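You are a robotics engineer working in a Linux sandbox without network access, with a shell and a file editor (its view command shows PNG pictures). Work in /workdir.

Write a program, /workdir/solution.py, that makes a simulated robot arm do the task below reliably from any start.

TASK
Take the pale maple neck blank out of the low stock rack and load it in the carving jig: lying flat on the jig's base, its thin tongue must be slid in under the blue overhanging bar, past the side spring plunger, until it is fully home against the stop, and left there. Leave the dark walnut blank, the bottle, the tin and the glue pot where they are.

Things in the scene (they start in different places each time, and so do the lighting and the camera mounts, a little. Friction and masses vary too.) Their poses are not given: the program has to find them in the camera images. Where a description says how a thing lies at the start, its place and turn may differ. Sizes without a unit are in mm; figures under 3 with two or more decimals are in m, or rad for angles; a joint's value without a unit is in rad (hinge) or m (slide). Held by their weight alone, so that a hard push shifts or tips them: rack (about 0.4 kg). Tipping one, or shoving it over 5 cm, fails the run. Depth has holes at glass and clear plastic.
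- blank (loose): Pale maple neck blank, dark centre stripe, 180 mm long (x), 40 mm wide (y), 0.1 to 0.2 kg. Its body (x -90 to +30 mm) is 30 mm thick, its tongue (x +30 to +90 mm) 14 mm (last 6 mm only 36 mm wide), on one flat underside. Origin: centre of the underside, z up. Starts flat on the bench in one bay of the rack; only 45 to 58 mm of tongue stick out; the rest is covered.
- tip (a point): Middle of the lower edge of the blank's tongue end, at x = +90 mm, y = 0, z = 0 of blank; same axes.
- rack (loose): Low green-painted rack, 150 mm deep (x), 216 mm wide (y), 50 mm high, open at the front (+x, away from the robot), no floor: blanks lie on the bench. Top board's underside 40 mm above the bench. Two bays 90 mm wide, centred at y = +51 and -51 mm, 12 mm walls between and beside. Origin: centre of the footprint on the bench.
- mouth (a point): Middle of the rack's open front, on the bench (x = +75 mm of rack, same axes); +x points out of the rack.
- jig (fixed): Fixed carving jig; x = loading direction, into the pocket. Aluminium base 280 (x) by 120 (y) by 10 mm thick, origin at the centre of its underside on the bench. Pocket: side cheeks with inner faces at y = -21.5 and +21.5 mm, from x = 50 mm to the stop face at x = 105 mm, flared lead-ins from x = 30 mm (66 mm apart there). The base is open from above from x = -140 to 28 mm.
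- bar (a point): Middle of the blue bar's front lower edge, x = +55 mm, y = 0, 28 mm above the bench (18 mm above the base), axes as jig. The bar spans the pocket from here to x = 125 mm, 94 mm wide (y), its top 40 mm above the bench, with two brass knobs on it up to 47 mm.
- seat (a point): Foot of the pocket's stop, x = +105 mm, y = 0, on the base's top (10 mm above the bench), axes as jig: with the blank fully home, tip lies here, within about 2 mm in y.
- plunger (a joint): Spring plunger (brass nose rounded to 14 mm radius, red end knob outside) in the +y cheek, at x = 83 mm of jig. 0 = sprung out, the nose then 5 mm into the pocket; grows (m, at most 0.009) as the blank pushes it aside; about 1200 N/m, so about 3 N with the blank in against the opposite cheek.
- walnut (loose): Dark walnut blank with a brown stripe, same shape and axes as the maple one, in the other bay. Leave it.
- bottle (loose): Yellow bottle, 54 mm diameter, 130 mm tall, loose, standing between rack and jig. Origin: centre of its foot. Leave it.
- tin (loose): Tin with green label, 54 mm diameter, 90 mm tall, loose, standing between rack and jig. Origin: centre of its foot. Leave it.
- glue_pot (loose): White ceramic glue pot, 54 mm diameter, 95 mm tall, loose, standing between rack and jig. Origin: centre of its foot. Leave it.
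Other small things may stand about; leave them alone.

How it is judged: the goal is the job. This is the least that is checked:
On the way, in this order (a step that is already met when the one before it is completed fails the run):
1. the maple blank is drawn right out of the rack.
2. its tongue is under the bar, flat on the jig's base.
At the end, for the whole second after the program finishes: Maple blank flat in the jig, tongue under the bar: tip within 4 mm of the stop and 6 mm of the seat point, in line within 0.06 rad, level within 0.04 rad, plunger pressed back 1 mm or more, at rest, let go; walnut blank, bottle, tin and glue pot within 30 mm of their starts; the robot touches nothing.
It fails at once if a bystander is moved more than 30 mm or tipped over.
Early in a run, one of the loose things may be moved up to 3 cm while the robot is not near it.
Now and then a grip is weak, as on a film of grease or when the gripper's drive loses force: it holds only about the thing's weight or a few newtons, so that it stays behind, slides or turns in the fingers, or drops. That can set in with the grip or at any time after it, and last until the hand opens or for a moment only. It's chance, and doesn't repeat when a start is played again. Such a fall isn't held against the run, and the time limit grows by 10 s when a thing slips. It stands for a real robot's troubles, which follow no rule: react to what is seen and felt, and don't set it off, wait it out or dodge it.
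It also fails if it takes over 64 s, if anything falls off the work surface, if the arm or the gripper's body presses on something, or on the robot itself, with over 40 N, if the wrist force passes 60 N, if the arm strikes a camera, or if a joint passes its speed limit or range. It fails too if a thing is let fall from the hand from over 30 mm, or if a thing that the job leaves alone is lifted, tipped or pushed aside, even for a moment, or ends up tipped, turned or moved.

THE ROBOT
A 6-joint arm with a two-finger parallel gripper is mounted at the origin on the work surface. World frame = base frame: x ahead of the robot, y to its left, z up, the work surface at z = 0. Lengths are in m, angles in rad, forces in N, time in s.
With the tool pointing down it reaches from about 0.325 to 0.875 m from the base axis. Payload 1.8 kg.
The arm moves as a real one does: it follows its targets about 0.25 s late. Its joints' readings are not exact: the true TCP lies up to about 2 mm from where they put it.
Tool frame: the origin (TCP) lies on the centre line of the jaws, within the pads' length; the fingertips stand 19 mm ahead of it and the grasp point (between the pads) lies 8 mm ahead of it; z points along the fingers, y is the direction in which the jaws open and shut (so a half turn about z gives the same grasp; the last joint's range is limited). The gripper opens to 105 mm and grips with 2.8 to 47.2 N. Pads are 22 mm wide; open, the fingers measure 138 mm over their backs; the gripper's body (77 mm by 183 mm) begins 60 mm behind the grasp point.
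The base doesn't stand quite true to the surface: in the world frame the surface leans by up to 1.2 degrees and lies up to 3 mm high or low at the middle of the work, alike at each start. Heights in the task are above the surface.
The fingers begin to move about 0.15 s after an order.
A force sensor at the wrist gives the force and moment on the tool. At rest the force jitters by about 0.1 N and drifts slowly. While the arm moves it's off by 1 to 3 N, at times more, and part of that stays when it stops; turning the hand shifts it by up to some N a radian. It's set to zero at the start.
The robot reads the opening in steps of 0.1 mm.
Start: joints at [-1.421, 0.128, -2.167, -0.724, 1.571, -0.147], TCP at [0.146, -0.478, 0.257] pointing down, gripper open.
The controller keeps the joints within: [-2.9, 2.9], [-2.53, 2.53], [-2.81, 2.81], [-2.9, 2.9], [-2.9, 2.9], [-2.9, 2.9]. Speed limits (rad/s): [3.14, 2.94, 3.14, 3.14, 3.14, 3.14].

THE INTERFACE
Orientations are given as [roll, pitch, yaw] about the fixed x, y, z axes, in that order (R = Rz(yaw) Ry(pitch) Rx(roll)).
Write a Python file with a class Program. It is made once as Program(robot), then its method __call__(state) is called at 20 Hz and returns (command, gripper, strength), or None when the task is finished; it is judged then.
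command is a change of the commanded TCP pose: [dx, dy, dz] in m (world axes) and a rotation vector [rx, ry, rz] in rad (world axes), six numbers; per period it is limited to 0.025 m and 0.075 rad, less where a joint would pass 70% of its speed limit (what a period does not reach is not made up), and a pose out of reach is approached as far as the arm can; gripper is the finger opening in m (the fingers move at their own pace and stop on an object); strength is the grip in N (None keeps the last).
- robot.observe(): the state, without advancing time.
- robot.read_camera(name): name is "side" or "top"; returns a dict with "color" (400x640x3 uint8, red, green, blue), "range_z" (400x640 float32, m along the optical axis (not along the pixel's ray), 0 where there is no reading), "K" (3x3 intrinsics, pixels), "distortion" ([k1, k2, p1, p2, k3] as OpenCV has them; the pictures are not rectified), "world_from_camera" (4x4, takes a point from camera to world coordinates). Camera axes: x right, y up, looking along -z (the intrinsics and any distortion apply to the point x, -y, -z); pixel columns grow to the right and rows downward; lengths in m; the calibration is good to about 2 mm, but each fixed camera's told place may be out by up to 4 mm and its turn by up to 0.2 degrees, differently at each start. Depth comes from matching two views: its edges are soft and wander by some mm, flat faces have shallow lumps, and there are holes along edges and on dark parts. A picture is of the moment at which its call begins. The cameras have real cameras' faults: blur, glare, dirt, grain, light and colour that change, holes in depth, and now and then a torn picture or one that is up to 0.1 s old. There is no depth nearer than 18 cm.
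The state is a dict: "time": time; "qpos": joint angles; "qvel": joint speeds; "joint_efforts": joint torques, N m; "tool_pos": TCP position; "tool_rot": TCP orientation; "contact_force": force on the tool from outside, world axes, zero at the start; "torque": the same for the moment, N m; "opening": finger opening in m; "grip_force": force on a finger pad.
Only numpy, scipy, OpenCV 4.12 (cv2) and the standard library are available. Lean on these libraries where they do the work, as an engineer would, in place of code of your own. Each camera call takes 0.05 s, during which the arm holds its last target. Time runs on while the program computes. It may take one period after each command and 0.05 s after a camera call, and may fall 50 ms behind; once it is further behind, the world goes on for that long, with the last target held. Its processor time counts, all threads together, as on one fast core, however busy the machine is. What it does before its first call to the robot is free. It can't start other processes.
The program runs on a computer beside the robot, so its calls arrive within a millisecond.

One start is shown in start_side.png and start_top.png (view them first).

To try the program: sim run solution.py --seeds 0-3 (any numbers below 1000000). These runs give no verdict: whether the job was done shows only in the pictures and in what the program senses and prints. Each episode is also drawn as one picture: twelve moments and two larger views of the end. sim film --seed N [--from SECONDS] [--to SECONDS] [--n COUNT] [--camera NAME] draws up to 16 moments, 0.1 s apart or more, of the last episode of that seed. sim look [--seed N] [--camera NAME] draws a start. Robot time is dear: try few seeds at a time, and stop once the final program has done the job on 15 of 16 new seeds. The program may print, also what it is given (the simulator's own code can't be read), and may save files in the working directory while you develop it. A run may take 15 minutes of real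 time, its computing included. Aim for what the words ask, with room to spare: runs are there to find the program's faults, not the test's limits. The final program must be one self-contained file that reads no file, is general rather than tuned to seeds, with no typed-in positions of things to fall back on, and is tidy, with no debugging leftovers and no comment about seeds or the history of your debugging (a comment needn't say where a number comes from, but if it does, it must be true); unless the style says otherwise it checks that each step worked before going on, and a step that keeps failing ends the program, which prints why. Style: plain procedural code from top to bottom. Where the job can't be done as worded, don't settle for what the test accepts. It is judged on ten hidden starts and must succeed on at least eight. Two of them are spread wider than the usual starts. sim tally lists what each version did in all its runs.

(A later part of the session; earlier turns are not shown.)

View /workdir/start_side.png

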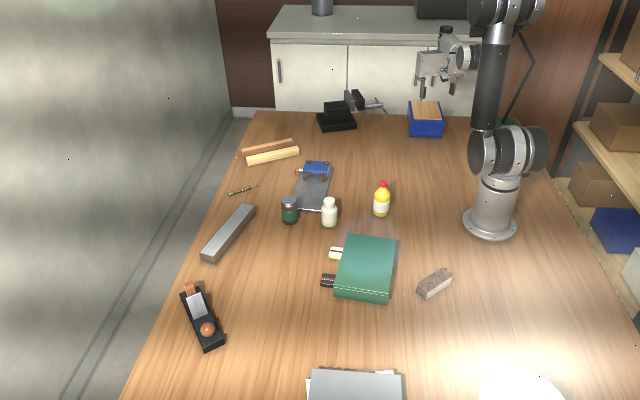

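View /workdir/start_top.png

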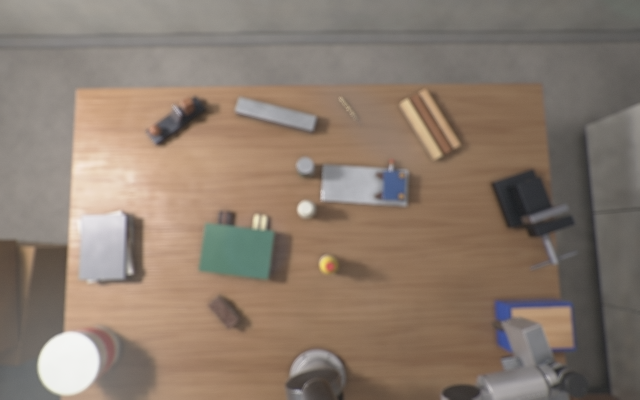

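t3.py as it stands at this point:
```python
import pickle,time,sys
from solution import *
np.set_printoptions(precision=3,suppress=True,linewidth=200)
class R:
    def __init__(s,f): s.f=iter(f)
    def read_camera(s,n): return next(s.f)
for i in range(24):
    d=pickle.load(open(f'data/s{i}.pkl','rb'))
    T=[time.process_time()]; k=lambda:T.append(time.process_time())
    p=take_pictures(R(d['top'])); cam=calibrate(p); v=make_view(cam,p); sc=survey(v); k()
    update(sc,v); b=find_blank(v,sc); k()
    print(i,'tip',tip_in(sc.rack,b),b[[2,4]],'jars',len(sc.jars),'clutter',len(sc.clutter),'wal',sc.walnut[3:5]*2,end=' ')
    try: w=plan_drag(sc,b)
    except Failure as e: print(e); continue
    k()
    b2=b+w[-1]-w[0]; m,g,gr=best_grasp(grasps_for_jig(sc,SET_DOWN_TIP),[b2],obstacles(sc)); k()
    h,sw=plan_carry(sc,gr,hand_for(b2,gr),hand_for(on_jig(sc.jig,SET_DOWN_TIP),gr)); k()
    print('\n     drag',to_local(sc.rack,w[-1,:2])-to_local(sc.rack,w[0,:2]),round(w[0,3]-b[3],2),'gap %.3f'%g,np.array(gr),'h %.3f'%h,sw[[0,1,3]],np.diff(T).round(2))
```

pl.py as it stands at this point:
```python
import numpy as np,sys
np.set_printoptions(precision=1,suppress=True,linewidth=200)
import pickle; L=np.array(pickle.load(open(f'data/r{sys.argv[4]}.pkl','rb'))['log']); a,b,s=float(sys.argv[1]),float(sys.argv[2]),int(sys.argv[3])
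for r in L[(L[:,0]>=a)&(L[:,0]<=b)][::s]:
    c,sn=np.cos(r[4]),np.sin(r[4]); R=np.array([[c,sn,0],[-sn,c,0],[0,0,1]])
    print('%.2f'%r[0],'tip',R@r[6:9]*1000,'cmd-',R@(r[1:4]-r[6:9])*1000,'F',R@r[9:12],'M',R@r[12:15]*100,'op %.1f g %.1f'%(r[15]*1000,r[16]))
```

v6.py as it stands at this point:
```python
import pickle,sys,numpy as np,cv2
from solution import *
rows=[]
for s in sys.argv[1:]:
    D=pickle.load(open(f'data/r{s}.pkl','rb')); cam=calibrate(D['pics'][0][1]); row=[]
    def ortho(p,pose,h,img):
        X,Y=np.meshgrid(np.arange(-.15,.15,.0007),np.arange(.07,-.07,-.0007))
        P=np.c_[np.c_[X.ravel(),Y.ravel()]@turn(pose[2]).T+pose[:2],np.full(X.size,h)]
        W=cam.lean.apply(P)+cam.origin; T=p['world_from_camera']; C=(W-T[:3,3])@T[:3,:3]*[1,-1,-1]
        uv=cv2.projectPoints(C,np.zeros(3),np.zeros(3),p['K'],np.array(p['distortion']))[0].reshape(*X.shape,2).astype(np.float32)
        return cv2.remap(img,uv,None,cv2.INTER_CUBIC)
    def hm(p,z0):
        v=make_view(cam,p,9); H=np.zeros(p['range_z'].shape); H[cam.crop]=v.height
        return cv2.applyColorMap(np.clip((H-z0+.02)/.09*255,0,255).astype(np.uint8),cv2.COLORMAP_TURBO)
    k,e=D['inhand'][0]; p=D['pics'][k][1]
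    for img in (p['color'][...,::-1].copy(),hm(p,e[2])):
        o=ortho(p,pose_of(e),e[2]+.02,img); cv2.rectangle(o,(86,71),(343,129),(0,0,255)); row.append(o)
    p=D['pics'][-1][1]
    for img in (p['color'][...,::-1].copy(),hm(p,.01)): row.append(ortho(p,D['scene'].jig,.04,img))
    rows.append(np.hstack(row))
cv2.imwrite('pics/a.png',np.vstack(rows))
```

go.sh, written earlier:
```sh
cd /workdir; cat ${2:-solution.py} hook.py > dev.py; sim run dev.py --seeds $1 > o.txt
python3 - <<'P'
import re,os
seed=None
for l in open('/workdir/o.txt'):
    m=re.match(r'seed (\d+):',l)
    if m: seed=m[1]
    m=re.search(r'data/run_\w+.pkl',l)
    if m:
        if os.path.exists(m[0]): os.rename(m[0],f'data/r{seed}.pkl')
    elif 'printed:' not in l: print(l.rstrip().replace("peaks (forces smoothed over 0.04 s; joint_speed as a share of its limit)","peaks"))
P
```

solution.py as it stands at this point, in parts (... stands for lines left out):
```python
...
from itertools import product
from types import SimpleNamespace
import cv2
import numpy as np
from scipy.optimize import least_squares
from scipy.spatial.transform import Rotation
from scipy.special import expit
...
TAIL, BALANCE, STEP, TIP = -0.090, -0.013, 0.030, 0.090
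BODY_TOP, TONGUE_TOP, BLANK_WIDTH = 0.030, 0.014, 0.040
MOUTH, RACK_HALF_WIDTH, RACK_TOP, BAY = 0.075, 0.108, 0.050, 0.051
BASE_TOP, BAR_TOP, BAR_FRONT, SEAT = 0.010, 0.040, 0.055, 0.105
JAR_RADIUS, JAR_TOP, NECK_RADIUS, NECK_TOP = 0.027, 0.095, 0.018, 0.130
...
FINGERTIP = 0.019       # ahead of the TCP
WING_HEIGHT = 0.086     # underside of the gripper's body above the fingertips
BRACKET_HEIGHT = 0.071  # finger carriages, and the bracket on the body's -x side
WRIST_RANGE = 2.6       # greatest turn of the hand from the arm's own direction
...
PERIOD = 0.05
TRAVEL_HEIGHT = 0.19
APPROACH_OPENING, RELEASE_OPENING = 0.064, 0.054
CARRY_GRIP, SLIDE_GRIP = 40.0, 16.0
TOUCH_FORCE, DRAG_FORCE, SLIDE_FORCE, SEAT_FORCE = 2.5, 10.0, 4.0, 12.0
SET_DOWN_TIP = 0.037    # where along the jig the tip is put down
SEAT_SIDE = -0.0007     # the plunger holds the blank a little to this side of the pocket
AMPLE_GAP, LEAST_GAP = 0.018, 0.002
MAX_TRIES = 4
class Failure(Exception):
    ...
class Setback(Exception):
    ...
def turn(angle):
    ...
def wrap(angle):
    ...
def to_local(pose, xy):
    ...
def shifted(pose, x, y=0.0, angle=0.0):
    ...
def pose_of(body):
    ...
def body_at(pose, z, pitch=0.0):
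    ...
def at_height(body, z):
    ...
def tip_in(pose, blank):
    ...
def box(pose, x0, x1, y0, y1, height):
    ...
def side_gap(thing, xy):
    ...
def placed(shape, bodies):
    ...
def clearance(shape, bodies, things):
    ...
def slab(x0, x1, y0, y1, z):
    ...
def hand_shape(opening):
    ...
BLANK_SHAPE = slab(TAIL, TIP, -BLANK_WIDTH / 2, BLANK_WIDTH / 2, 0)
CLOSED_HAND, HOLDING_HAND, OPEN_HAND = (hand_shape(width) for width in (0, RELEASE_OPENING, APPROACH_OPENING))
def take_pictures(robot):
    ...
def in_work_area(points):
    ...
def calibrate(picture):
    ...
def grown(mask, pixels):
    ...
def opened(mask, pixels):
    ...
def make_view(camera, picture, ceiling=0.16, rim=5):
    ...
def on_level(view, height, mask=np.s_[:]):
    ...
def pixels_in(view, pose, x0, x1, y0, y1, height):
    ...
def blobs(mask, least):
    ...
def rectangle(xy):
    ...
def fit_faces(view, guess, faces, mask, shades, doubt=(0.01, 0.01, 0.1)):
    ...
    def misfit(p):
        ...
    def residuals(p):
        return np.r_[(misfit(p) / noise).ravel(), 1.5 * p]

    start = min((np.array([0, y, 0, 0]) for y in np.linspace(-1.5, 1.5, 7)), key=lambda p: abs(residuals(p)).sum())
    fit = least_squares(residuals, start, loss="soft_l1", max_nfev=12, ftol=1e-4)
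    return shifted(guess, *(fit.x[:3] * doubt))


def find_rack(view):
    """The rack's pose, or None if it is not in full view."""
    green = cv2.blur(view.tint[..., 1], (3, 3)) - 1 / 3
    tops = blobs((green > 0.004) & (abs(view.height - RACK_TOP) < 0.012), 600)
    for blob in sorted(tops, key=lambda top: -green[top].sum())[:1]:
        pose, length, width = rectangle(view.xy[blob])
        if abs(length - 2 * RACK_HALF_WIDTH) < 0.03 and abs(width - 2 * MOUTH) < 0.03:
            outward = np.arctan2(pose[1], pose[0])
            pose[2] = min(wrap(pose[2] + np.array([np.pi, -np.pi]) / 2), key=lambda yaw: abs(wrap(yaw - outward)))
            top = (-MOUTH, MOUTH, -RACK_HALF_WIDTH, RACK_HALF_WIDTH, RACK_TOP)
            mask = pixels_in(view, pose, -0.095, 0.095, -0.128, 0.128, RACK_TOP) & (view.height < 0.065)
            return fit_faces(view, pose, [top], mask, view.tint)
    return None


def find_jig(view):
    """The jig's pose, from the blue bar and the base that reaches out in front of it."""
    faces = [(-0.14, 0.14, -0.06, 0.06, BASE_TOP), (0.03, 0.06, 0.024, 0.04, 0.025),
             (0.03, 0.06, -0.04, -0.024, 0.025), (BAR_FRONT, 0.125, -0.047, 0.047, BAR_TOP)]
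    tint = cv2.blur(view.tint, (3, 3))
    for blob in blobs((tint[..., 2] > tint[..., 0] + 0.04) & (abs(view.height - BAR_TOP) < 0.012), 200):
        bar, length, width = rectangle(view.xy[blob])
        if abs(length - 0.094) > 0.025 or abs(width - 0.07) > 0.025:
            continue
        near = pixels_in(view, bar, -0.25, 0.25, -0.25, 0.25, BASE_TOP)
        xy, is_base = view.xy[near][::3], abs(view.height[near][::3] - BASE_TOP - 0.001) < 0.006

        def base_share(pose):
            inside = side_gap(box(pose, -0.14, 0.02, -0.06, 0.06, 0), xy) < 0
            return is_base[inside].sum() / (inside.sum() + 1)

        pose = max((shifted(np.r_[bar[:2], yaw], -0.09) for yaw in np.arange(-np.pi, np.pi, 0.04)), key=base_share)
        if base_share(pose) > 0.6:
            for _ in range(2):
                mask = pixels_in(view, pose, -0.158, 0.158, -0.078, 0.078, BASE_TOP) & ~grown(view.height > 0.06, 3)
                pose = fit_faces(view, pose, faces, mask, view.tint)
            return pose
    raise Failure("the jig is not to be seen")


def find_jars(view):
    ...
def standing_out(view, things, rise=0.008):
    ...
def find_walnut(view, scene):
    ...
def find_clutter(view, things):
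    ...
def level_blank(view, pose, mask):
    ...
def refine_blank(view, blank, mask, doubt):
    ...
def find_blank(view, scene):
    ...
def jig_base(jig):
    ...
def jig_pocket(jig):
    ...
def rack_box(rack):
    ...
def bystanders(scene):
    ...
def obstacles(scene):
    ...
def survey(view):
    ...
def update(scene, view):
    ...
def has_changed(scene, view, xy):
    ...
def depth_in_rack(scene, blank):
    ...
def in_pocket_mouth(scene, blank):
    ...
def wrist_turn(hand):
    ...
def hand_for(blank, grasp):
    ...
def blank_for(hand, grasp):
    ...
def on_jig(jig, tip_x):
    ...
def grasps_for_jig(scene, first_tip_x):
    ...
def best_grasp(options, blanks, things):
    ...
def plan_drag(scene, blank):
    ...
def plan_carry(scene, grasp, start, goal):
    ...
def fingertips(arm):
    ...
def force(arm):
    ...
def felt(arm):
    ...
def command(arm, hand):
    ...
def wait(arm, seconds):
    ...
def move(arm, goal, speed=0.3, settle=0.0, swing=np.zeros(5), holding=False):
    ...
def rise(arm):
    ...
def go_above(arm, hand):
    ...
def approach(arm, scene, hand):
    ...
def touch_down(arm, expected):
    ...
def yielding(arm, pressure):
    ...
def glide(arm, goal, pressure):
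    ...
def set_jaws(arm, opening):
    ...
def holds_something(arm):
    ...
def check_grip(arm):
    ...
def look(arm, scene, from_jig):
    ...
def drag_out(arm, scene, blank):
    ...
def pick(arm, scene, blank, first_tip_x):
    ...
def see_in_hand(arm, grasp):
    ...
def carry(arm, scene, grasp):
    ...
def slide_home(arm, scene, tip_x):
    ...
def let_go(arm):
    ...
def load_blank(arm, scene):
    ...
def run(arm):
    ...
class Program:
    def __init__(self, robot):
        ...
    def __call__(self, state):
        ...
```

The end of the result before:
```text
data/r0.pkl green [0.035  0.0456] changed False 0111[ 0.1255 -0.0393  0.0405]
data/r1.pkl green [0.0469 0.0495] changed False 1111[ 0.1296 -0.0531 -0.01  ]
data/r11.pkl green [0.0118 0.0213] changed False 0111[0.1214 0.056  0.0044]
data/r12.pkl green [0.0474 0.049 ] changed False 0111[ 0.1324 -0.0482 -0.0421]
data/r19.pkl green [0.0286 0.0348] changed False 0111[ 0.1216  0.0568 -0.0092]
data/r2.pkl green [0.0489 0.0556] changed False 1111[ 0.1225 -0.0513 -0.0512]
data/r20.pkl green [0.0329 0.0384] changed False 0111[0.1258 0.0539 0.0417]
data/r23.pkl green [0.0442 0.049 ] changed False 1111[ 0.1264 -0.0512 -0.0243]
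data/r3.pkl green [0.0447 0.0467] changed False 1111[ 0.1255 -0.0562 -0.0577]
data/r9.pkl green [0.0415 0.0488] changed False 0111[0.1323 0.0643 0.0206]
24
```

```bash
cd /workdir; python3 - <<'E'
s=open('solution.py').read()
i=s.index("def find_rack"); j=s.index("def find_jig")
s=s[:i]+'''def find_rack(view):
    """The pose of the rack, the greenest thing of its height; None if it is not in full view."""
    tops = blobs(opened(abs(view.height - RACK_TOP) < 0.012, 7), 600)
    if not tops:
        return None
    pose, length, width = rectangle(view.xy[max(tops, key=lambda top: view.tint[top][:, 1].mean())])
    if abs(length - 2 * RACK_HALF_WIDTH) > 0.03 or abs(width - 2 * MOUTH) > 0.03:
        return None
    outward = np.arctan2(pose[1], pose[0])
    pose[2] = min(wrap(pose[2] + np.array([np.pi, -np.pi]) / 2), key=lambda yaw: abs(wrap(yaw - outward)))
    mask = pixels_in(view, pose, -0.095, 0.095, -0.128, 0.128, RACK_TOP) & (view.height < 0.065)
    return fit_faces(view, pose, [(-MOUTH, MOUTH, -RACK_HALF_WIDTH, RACK_HALF_WIDTH, RACK_TOP)], mask, view.tint)


'''+s[j:]
s=s.replace("tint[..., 0] + 0.04)","tint[..., 0] + 0.03)")
open('solution.py','w').write(s)
E
python3 t3.py | grep -c drag; bash go.sh 0,9,12,20,30-33 | grep -v drawn
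```

```text
24
seed 0: ran (41.73 s, 0.53 s of it while the program computed)
  peaks: {'wrist_N': 18.43, 'joint_speed': 0.58}
    3.57 look: rack-tip [ 0.1248 -0.0402  0.0412] jig-tip [-0.2447 -0.0209  1.1203] z,pitch [0. 0.] in rack 0.1300
    8.68 touch, height_error -0.0022
    12.43 drag_out from 3.6
    15.08 look: rack-tip [ 0.2629 -0.0365  0.0283] jig-tip [-0.1832  0.1028  1.1082] z,pitch [0. 0.] in rack -0.0080
    19.16 pick from 15.1 (-0.013, 0.009, 0.4, 0.0)
    21.76 in hand: seen-expected [-0.0003  0.0023] 0.000 z 0.074 dz,pitch [0. 0.]
    23.81 touch, height_error -0.0006
    23.81 carry from 19.2
    30.41 slide False from 23.8 end x 0.1182 dy -0.0009 Fx mid -3.2 Fy -2.8..3.0 Fz -0.4..5.1
    32.91 look: rack-tip [ 0.3105 -0.3374 -1.073 ] jig-tip [ 0.1062 -0.0006  0.0007] z,pitch [0.01 0.  ] in rack -inf
    36.62 pick from 32.9 (-0.03, 0.009, 0.0, 0.0)
    37.57 slide True from 36.6 end x 0.1064 dy 0.0009 Fx mid -11.1 Fy -8.1..-3.5 Fz -0.3..8.3
    40.17 look: rack-tip [ 0.31   -0.3376 -1.0979] jig-tip [ 0.1061 -0.0011 -0.024 ] z,pitch [0.01 0.  ] in rack -inf
    The blank is home in the jig.
seed 9: ran (45.03 s, 0.48 s of it while the program computed)
  peaks: {'wrist_N': 25.5, 'joint_speed': 0.51}
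    3.43 look: rack-tip [0.1333 0.0616 0.0117] jig-tip [-0.3913  0.0301  1.7846] z,pitch [0. 0.] in rack 0.1217
    8.53 touch, height_error -0.0032
    12.38 drag_out from 3.4
    14.97 look: rack-tip [0.2805 0.0696 0.027 ] jig-tip [-0.4282  0.1733  1.7968] z,pitch [0. 0.] in rack -0.0255
    19.73 pick from 15.0 (-0.013, 0.009, 0.0, 0.0)
    24.18 in hand: seen-expected [-0.0092  0.0062] 0.000 z 0.073 dz,pitch [0. 0.]
    26.23 touch, height_error -0.0021
    26.23 carry from 19.7
    30.2 s, step 'carry': the blank stuck 50 mm short of the stop
    32.88 look: rack-tip [ 0.0129 -0.3647 -1.7676] jig-tip [ 0.0505 -0.0016  0.0076] z,pitch [0.01 0.  ] in rack -inf
    36.58 pick from 32.9 (-0.013, 0.009, 0.0, 0.0)
    40.93 slide True from 36.6 end x 0.1054 dy -0.0017 Fx mid -5.2 Fy -4.6..4.2 Fz -1.0..16.5
    43.48 look: rack-tip [ 0.0055 -0.4199 -1.7615] jig-tip [0.1062 0.0016 0.0117] z,pitch [0.01 0.  ] in rack -inf
    The blank is home in the jig.
seed 12: ran (37.93 s, 0.33 s of it while the program computed)
  peaks: {'wrist_N': 26.29, 'joint_speed': 0.54}
    3.39 look: rack-tip [ 0.1328 -0.0482 -0.0429] jig-tip [-0.3066  0.1121  1.386 ] z,pitch [0. 0.] in rack 0.1220
    8.29 touch, height_error -0.0009
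    14.34 drag_out from 3.4
    17.09 look: rack-tip [ 0.327  -0.0073 -0.0151] jig-tip [-0.3189  0.31    1.4113] z,pitch [0. 0.] in rack -0.0720
    21.82 pick from 17.1 (-0.03, 0.009, 0.0, 0.0)
    25.67 in hand: seen-expected [-0.0056 -0.0011] 0.000 z 0.118 dz,pitch [0. 0.]
    27.82 touch, height_error 0.0029
    27.82 carry from 21.8
    33.82 slide True from 27.8 end x 0.1111 dy -0.0009 Fx mid -1.9 Fy -2.3..0.4 Fz -0.4..9.9
    36.37 look: rack-tip [ 0.0801 -0.4692 -1.4307] jig-tip [ 0.1029 -0.0011 -0.0053] z,pitch [0.01 0.  ] in rack -inf
    The blank is home in the jig.
seed 20: ran (36.65 s, 0.4 s of it while the program computed)
  peaks: {'wrist_N': 32.27, 'joint_speed': 0.58}
    3.58 look: rack-tip [0.1243 0.0538 0.0341] jig-tip [-0.5022  0.238   1.3389] z,pitch [0. 0.] in rack 0.1305
    9.14 touch, height_error -0.0096
    13.14 drag_out from 3.6
    15.64 look: rack-tip [0.2767 0.058  0.0326] jig-tip [-0.4682  0.3859  1.3441] z,pitch [0. 0.] in rack -0.0218
    20.35 pick from 15.6 (-0.013, 0.009, 0.0, 0.0)
    24.30 in hand: seen-expected [ 0.003  -0.0017] 0.000 z 0.118 dz,pitch [0. 0.]
    26.80 touch, height_error -0.0097
    26.80 carry from 20.4
    32.55 slide True from 26.8 end x 0.1095 dy -0.0009 Fx mid -3.3 Fy -4.3..3.5 Fz -0.5..18.9
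    35.10 look: rack-tip [ 0.0492 -0.5983 -1.3234] jig-tip [ 0.1077 -0.003  -0.0132] z,pitch [0.01 0.  ] in rack -inf
    The blank is home in the jig.
seed 30: ran (44.38 s, 0.23 s of it while the program computed)
  peaks: {'wrist_N': 23.93, 'joint_speed': 0.53}
    3.42 look: rack-tip [ 0.1316  0.0537 -0.0558] jig-tip [-0.5186  0.1704  1.4204] z,pitch [0. 0.] in rack 0.1232
    7.92 touch, height_error 0.0006
    11.77 drag_out from 3.4
    14.37 look: rack-tip [ 0.2797  0.0623 -0.0403] jig-tip [-0.5128  0.3189  1.4341] z,pitch [0. 0.] in rack -0.0249
    19.08 pick from 14.4 (-0.013, 0.009, 0.0, 0.0)
    23.23 in hand: seen-expected [-0.013  -0.0051] 0.000 z 0.118 dz,pitch [0. 0.]
    25.63 touch, height_error 0.0020
    25.63 carry from 19.1
    33.7 s, step 'carry': the blank stuck 11 mm short of the stop
    36.23 look: rack-tip [ 0.0185 -0.5822 -1.4815] jig-tip [ 0.1038 -0.0008 -0.0028] z,pitch [0.01 0.  ] in rack -inf
    39.93 pick from 36.2 (-0.03, 0.009, 0.0, 0.0)
    40.28 slide True from 39.9 end x 0.1040 dy 0.0004 Fx mid 0.0 Fy 0.5..4.1 Fz -0.5..3.6
    42.88 look: rack-tip [ 0.0191 -0.582  -1.4822] jig-tip [ 0.1036 -0.001  -0.0048] z,pitch [0.01 0.  ] in rack -inf
    The blank is home in the jig.
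seed 31: ran (35.16 s, 0.21 s of it while the program computed)
  peaks: {'wrist_N': 18.48, 'joint_speed': 0.58}
    3.54 look: rack-tip [ 0.1324 -0.054  -0.0409] jig-tip [-0.5013 -0.0493  1.6368] z,pitch [0. 0.] in rack 0.1224
    7.81 touch, height_error 0.0052
    11.66 drag_out from 3.5
    14.36 look: rack-tip [ 0.2781 -0.0444 -0.0272] jig-tip [-0.5244  0.0943  1.6454] z,pitch [0. 0.] in rack -0.0232
    19.01 pick from 14.4 (-0.013, 0.009, 0.0, 0.0)
    22.96 in hand: seen-expected [-0.0071  0.0041] 0.000 z 0.118 dz,pitch [0. 0.]
    25.26 touch, height_error 0.0072
    25.26 carry from 19.0
    31.11 slide True from 25.3 end x 0.1083 dy -0.0006 Fx mid -3.2 Fy -5.5..0.5 Fz -0.8..10.8
    33.66 look: rack-tip [ 0.1193 -0.6627 -1.674 ] jig-tip [ 0.1064 -0.0006 -0.001 ] z,pitch [0.01 0.  ] in rack -inf
    The blank is home in the jig.
seed 32: ran (35.25 s, 0.25 s of it while the program computed)
  peaks: {'wrist_N': 21.26, 'joint_speed': 0.58}
    3.54 look: rack-tip [0.1284 0.0611 0.0225] jig-tip [-0.586  -0.0748  1.5581] z,pitch [0. 0.] in rack 0.1265
    8.65 touch, height_error -0.0053
    12.60 drag_out from 3.5
    15.05 look: rack-tip [0.2772 0.068  0.0211] jig-tip [-0.5869  0.0737  1.5553] z,pitch [0. 0.] in rack -0.0223
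    19.70 pick from 15.1 (-0.013, 0.009, 0.0, 0.0)
    23.75 in hand: seen-expected [-0.0076 -0.0025] 0.000 z 0.073 dz,pitch [0. 0.]
    25.70 touch, height_error -0.0027
    25.70 carry from 19.7
    31.20 slide True from 25.7 end x 0.1042 dy 0.0002 Fx mid -3.4 Fy -7.0..3.8 Fz -0.4..9.7
    33.75 look: rack-tip [ 0.2265 -0.6238 -1.5419] jig-tip [ 0.1027 -0.0014 -0.007 ] z,pitch [0.01 0.  ] in rack -inf
    The blank is home in the jig.
seed 33: ran (36.34 s, 0.09 s of it while the program computed)
  peaks: {'wrist_N': 28.42, 'joint_speed': 0.58}
    3.49 look: rack-tip [ 0.121  -0.0464  0.0203] jig-tip [-0.4557  0.1053  1.2307] z,pitch [0. 0.] in rack 0.1340
    8.79 touch, height_error -0.0065
    12.84 drag_out from 3.5
    15.44 look: rack-tip [ 0.2745 -0.0407  0.0135] jig-tip [-0.4068  0.2509  1.2246] z,pitch [0. 0.] in rack -0.0195
    20.04 pick from 15.4 (-0.013, 0.009, 0.0, 0.0)
    23.64 in hand: seen-expected [-0.0008 -0.0029] 0.000 z 0.118 dz,pitch [0. 0.]
    26.04 touch, height_error -0.0053
    26.04 carry from 20.0
    32.29 slide True from 26.0 end x 0.1144 dy -0.0011 Fx mid -2.3 Fy -5.8..1.1 Fz -0.5..13.1
    34.84 look: rack-tip [ 0.2196 -0.6082 -1.2132] jig-tip [ 0.1051 -0.0017 -0.0043] z,pitch [0.01 0.  ] in rack -inf
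    The blank is home in the jig.
8 run
```

```bash
cd /workdir; python3 pl.py 28.8 30.6 2 0; echo; python3 pl.py 27.9 30.4 2 9; echo; python3 pl.py 30.8 32.5 2 33;  python3 v6.py 0 9 12 20 30 31 32 33
```

View /workdir/pics/a.png

```text
28.81 tip [274.2 544.8  16.5] cmd- [ 2.   0.1 -1. ] F [-1.1 -2.3  2.3] M [-40.5  -2.8  -1.1] op 40.0 g 16.0
28.91 tip [275.3 544.8  16.4] cmd- [ 2.  -0.1 -1. ] F [-1.2 -2.6  2.6] M [-42.7   0.   -0.7] op 40.0 g 16.0
29.01 tip [276.4 544.9  16.5] cmd- [ 2.  -0.2 -1.1] F [-1.1 -2.3  3.1] M [-42.1   3.8  -0.7] op 40.0 g 16.0
29.11 tip [277.5 544.8  16.5] cmd- [ 2.  -0.3 -1.1] F [-1.2 -2.3  3.3] M [-40.2   6.2  -0.3] op 40.0 g 16.0
29.21 tip [278.6 544.8  16.4] cmd- [ 2.  -0.4 -1.1] F [-1.  -2.2  3.2] M [-34.4   8.2  -0.5] op 40.0 g 16.0
29.31 tip [279.6 544.8  16.4] cmd- [ 2.1 -0.4 -1.1] F [-1.4 -2.1  3.5] M [-27.6   9.7   0.8] op 40.0 g 16.0
29.41 tip [280.7 544.7  16.4] cmd- [ 2.1 -0.4 -1.1] F [-1.2 -1.8  3.8] M [-23.8  12.2   0.4] op 40.0 g 16.0
29.51 tip [281.8 544.6  16.4] cmd- [ 2.1 -0.4 -1.1] F [-1.9 -1.2  3.3] M [-14.5  13.1   0.4] op 40.0 g 16.0
29.61 tip [282.9 544.6  16.4] cmd- [ 2.1 -0.4 -1.1] F [-2.2 -0.6  3.1] M [-6.1 15.2 -3.9] op 40.0 g 16.0
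29.71 tip [284.  544.6  16.4] cmd- [ 2.1 -0.4 -1.2] F [-1.9  0.   3.3] M [ 2.  18.7 -5.7] op 40.0 g 16.0
29.81 tip [285.1 544.6  16.4] cmd- [ 2.1 -0.3 -1.2] F [-2.4  0.2  3.7] M [ 7.4 22.6 -7.2] op 40.0 g 16.0
29.91 tip [285.8 544.6  16.2] cmd- [ 2.5 -0.3 -1. ] F [-3.   2.1  1.7] M [ 38.4  23.3 -20.7] op 40.0 g 16.0
30.01 tip [286.7 544.5  16. ] cmd- [ 2.6 -0.2 -0.9] F [-3.1  3.   1.2] M [ 55.5  21.1 -26.6] op 40.0 g 16.0
30.11 tip [288.1 544.5  16. ] cmd- [ 2.4 -0.1 -1. ] F [-2.7  3.   1.1] M [ 60.2  14.9 -27.5] op 40.0 g 16.0
30.21 tip [289.3 544.5  16. ] cmd- [ 2.3  0.1 -1.1] F [-2.6  3.1  1.2] M [ 60.9  16.2 -26.9] op 40.0 g 16.0
30.31 tip [290.5 544.5  15.9] cmd- [ 2.2  0.2 -1.1] F [-2.8  3.2  1.4] M [ 57.6  17.5 -24.1] op 40.0 g 16.0
30.41 tip [291.6 544.5  15.8] cmd- [ 2.1  0.3 -1.1] F [-2.8  2.7  1.6] M [ 49.4  23.9 -20.7] op 40.0 g 16.2
30.51 tip [292.3 544.5  15.6] cmd- [-0.6 -0.   0.2] F [-6.7  0.8  5.1] M [ 21.4 109.2 -11.4] op 40.0 g 18.1

27.93 tip [ 53.9 572.7  19.1] cmd- [2.8 0.9 1.7] F [-0.7 -0.4  7.9] M [-15.4  40.9  -3. ] op 40.0 g 15.9
28.02 tip [ 54.9 572.5  19.1] cmd- [2.9 1.1 1.9] F [-2.4  0.6 10.6] M [-0.7 70.4  3.8] op 40.0 g 16.0
28.12 tip [ 55.6 572.5  19.1] cmd- [3.3 1.1 2.1] F [-4.   2.9  8.8] M [ 45.7 100.7  21.2] op 40.0 g 16.0
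28.23 tip [ 56.1 572.5  19.1] cmd- [3.8 1.4 2.3] F [-6.2  4.   8.2] M [ 70.4 137.5  31.3] op 40.0 g 16.0
28.32 tip [ 56.2 572.6  19. ] cmd- [4.1 1.6 2.6] F [-9.9  2.6 10.7] M [ 38.  200.   25.8] op 40.0 g 16.0
28.43 tip [ 56.4 572.8  18.9] cmd- [3.6 1.6 2.9] F [-11.9   2.8  11.1] M [ 41.5 236.   24.1] op 40.0 g 16.0
28.52 tip [ 56.4 572.8  18.9] cmd- [3.  1.7 3.2] F [-12.    3.2  10.5] M [ 50.7 237.5  25.7] op 40.0 g 16.0
28.62 tip [ 56.5 572.8  18.9] cmd- [2.4 1.9 3.4] F [-11.3   5.6   4.5] M [109.4 219.5  27. ] op 40.0 g 16.0
28.73 tip [ 56.5 572.8  18.9] cmd- [1.9 2.4 3.4] F [-11.3   5.9   3.4] M [121.7 216.4  30.6] op 40.0 g 16.0
28.82 tip [ 56.4 572.7  18.9] cmd- [1.4 2.9 3.5] F [-11.6   4.4   4.1] M [104.6 220.6  28.5] op 40.0 g 16.0
28.93 tip [ 56.5 572.8  18.9] cmd- [0.9 3.1 3.6] F [-11.8   2.6   5.2] M [ 75.8 227.7  15.3] op 40.0 g 16.0
29.02 tip [ 56.5 573.   18.9] cmd- [0.3 3.1 3.6] F [-11.7   1.3   6.2] M [ 49.3 220.9   5.7] op 40.0 g 16.0
29.12 tip [ 56.6 573.1  18.9] cmd- [-0.4  3.   3.7] F [-10.8   1.6   5.5] M [ 52.3 205.2   6.9] op 40.0 g 16.0
29.23 tip [ 56.6 573.2  18.9] cmd- [-0.7  3.   3.8] F [-10.6   1.9   4.9] M [ 58.4 200.6   8.1] op 40.0 g 16.0
29.32 tip [ 56.6 573.2  18.9] cmd- [-1.1  3.1  3.9] F [-10.5   2.8   3.7] M [ 74.6 197.9  12.8] op 40.0 g 16.0
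29.43 tip [ 56.6 573.2  18.9] cmd- [-1.4  3.3  3.9] F [-10.6   3.2   3. ] M [ 83.7 198.   16.2] op 40.0 g 16.0
29.52 tip [ 56.6 573.3  19. ] cmd- [-1.8  3.4  3.9] F [-10.6   3.2   2.8] M [ 85.2 200.6  17.6] op 40.0 g 16.0
29.62 tip [ 56.6 573.4  19. ] cmd- [-2.1  3.6  3.9] F [-10.7   3.1   3. ] M [ 80.9 203.4  14.3] op 40.0 g 16.0
29.73 tip [ 56.6 573.5  18.9] cmd- [-2.5  3.7  4. ] F [-10.8   2.6   3.1] M [ 75.3 206.9  11.4] op 40.0 g 16.0
29.82 tip [ 56.7 573.6  18.9] cmd- [-2.9  3.7  4. ] F [-10.9   2.4   3.1] M [ 68.7 208.7   8. ] op 40.0 g 16.0
29.93 tip [ 56.7 573.7  19. ] cmd- [-3.4  3.8  4. ] F [-11.    2.1   3.1] M [ 64.9 208.3   6.7] op 40.0 g 16.0
30.02 tip [ 56.7 573.8  19. ] cmd- [-3.9  3.8  4. ] F [-11.1   2.1   2.9] M [ 63.8 208.4   5. ] op 40.0 g 16.0
30.12 tip [ 56.8 573.8  19. ] cmd- [-4.4  3.8  4. ] F [-11.    2.1   2.7] M [ 64.5 208.6   6. ] op 40.0 g 16.0
30.23 tip [ 56.7 573.9  19. ] cmd- [-4.8  3.9  4. ] F [-11.1   2.4   2.6] M [ 65.8 209.    5.7] op 40.0 g 16.0
30.32 tip [ 56.6 574.   19. ] cmd- [ 0.1 -0.   0. ] F [-5.7  2.   1.4] M [ 57.5 110.7   5.8] op 40.0 g 16.0

30.84 tip [353.6 480.9  17. ] cmd- [ 2.1 -0.2 -1.2] F [-1.  -2.5 -1.4] M [-47.4  18.8 -20.5] op 40.0 g 16.0
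30.94 tip [354.7 480.9  17. ] cmd- [ 2.1 -0.3 -1.3] F [-1.2 -2.2 -0.9] M [-44.3  21.  -19.9] op 40.0 g 16.0
31.04 tip [355.9 480.9  17. ] cmd- [ 2.  -0.3 -1.3] F [-1.6 -2.5 -0.3] M [-42.5  24.2 -18.2] op 40.0 g 16.0
31.14 tip [357.  480.9  17. ] cmd- [ 2.  -0.4 -1.4] F [-1.8 -2.6  0.4] M [-41.   27.8 -18.5] op 40.0 g 16.0
31.24 tip [358.1 480.8  16.9] cmd- [ 1.9 -0.4 -1.4] F [-1.9 -2.6  0.9] M [-42.9  27.6 -19.3] op 40.0 g 16.0
31.34 tip [359.3 480.7  16.9] cmd- [ 1.9 -0.5 -1.4] F [-2.3 -2.2  1.8] M [-41.6  29.8 -18.1] op 40.0 g 16.0
31.44 tip [360.3 480.6  16.8] cmd- [ 2.  -0.5 -1.3] F [-1.7 -1.9  1.7] M [-34.1  30.5 -16.4] op 40.0 g 16.0
31.54 tip [361.4 480.5  16.7] cmd- [ 2.  -0.4 -1.2] F [-1.6 -2.   1.3] M [-28.1  31.3 -13.4] op 40.0 g 16.0
31.64 tip [362.4 480.4  16.6] cmd- [ 2.1 -0.3 -1.1] F [-1.7 -1.7  1.5] M [-21.9  32.6  -9.8] op 40.0 g 16.0
31.74 tip [363.5 480.3  16.6] cmd- [ 2.1 -0.2 -1.1] F [-2.  -1.4  1. ] M [-16.7  33.7  -6.8] op 40.0 g 16.0
31.84 tip [364.6 480.2  16.5] cmd- [ 2.1 -0.2 -1. ] F [-2.  -1.2  1.5] M [-12.8  34.7  -4.3] op 40.0 g 16.0
31.94 tip [365.6 480.2  16.5] cmd- [ 2.2 -0.2 -1. ] F [-2.3 -0.6  0.7] M [-5.  40.5 -3.2] op 40.0 g 16.0
32.04 tip [366.6 480.2  16.3] cmd- [ 2.3 -0.1 -0.9] F [-2.2 -0.2  0.5] M [ 7.4 42.2 -2.6] op 40.0 g 16.0
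32.14 tip [367.6 480.2  16.2] cmd- [ 2.4 -0.1 -0.9] F [-2.6  0.4  0.3] M [11.  42.8 -0.1] op 40.0 g 16.0
32.24 tip [368.7 480.2  16.2] cmd- [ 2.4 -0.1 -0.9] F [-6.5 -1.8  3.5] M [-27.9 121.8  -0.8] op 40.0 g 16.0
32.34 tip [368.7 480.3  16.1] cmd- [-0.  -0.1 -0. ] F [-15.5  -8.   14.3] M [-129.4  270.6  -23.8] op 40.0 g 16.0
32.44 tip [368.7 480.3  16.1] cmd- [-0.  -0.1  0. ] F [-18.5  -9.9  19.3] M [-174.4  325.8  -32.2] op 40.0 g 16.0
```

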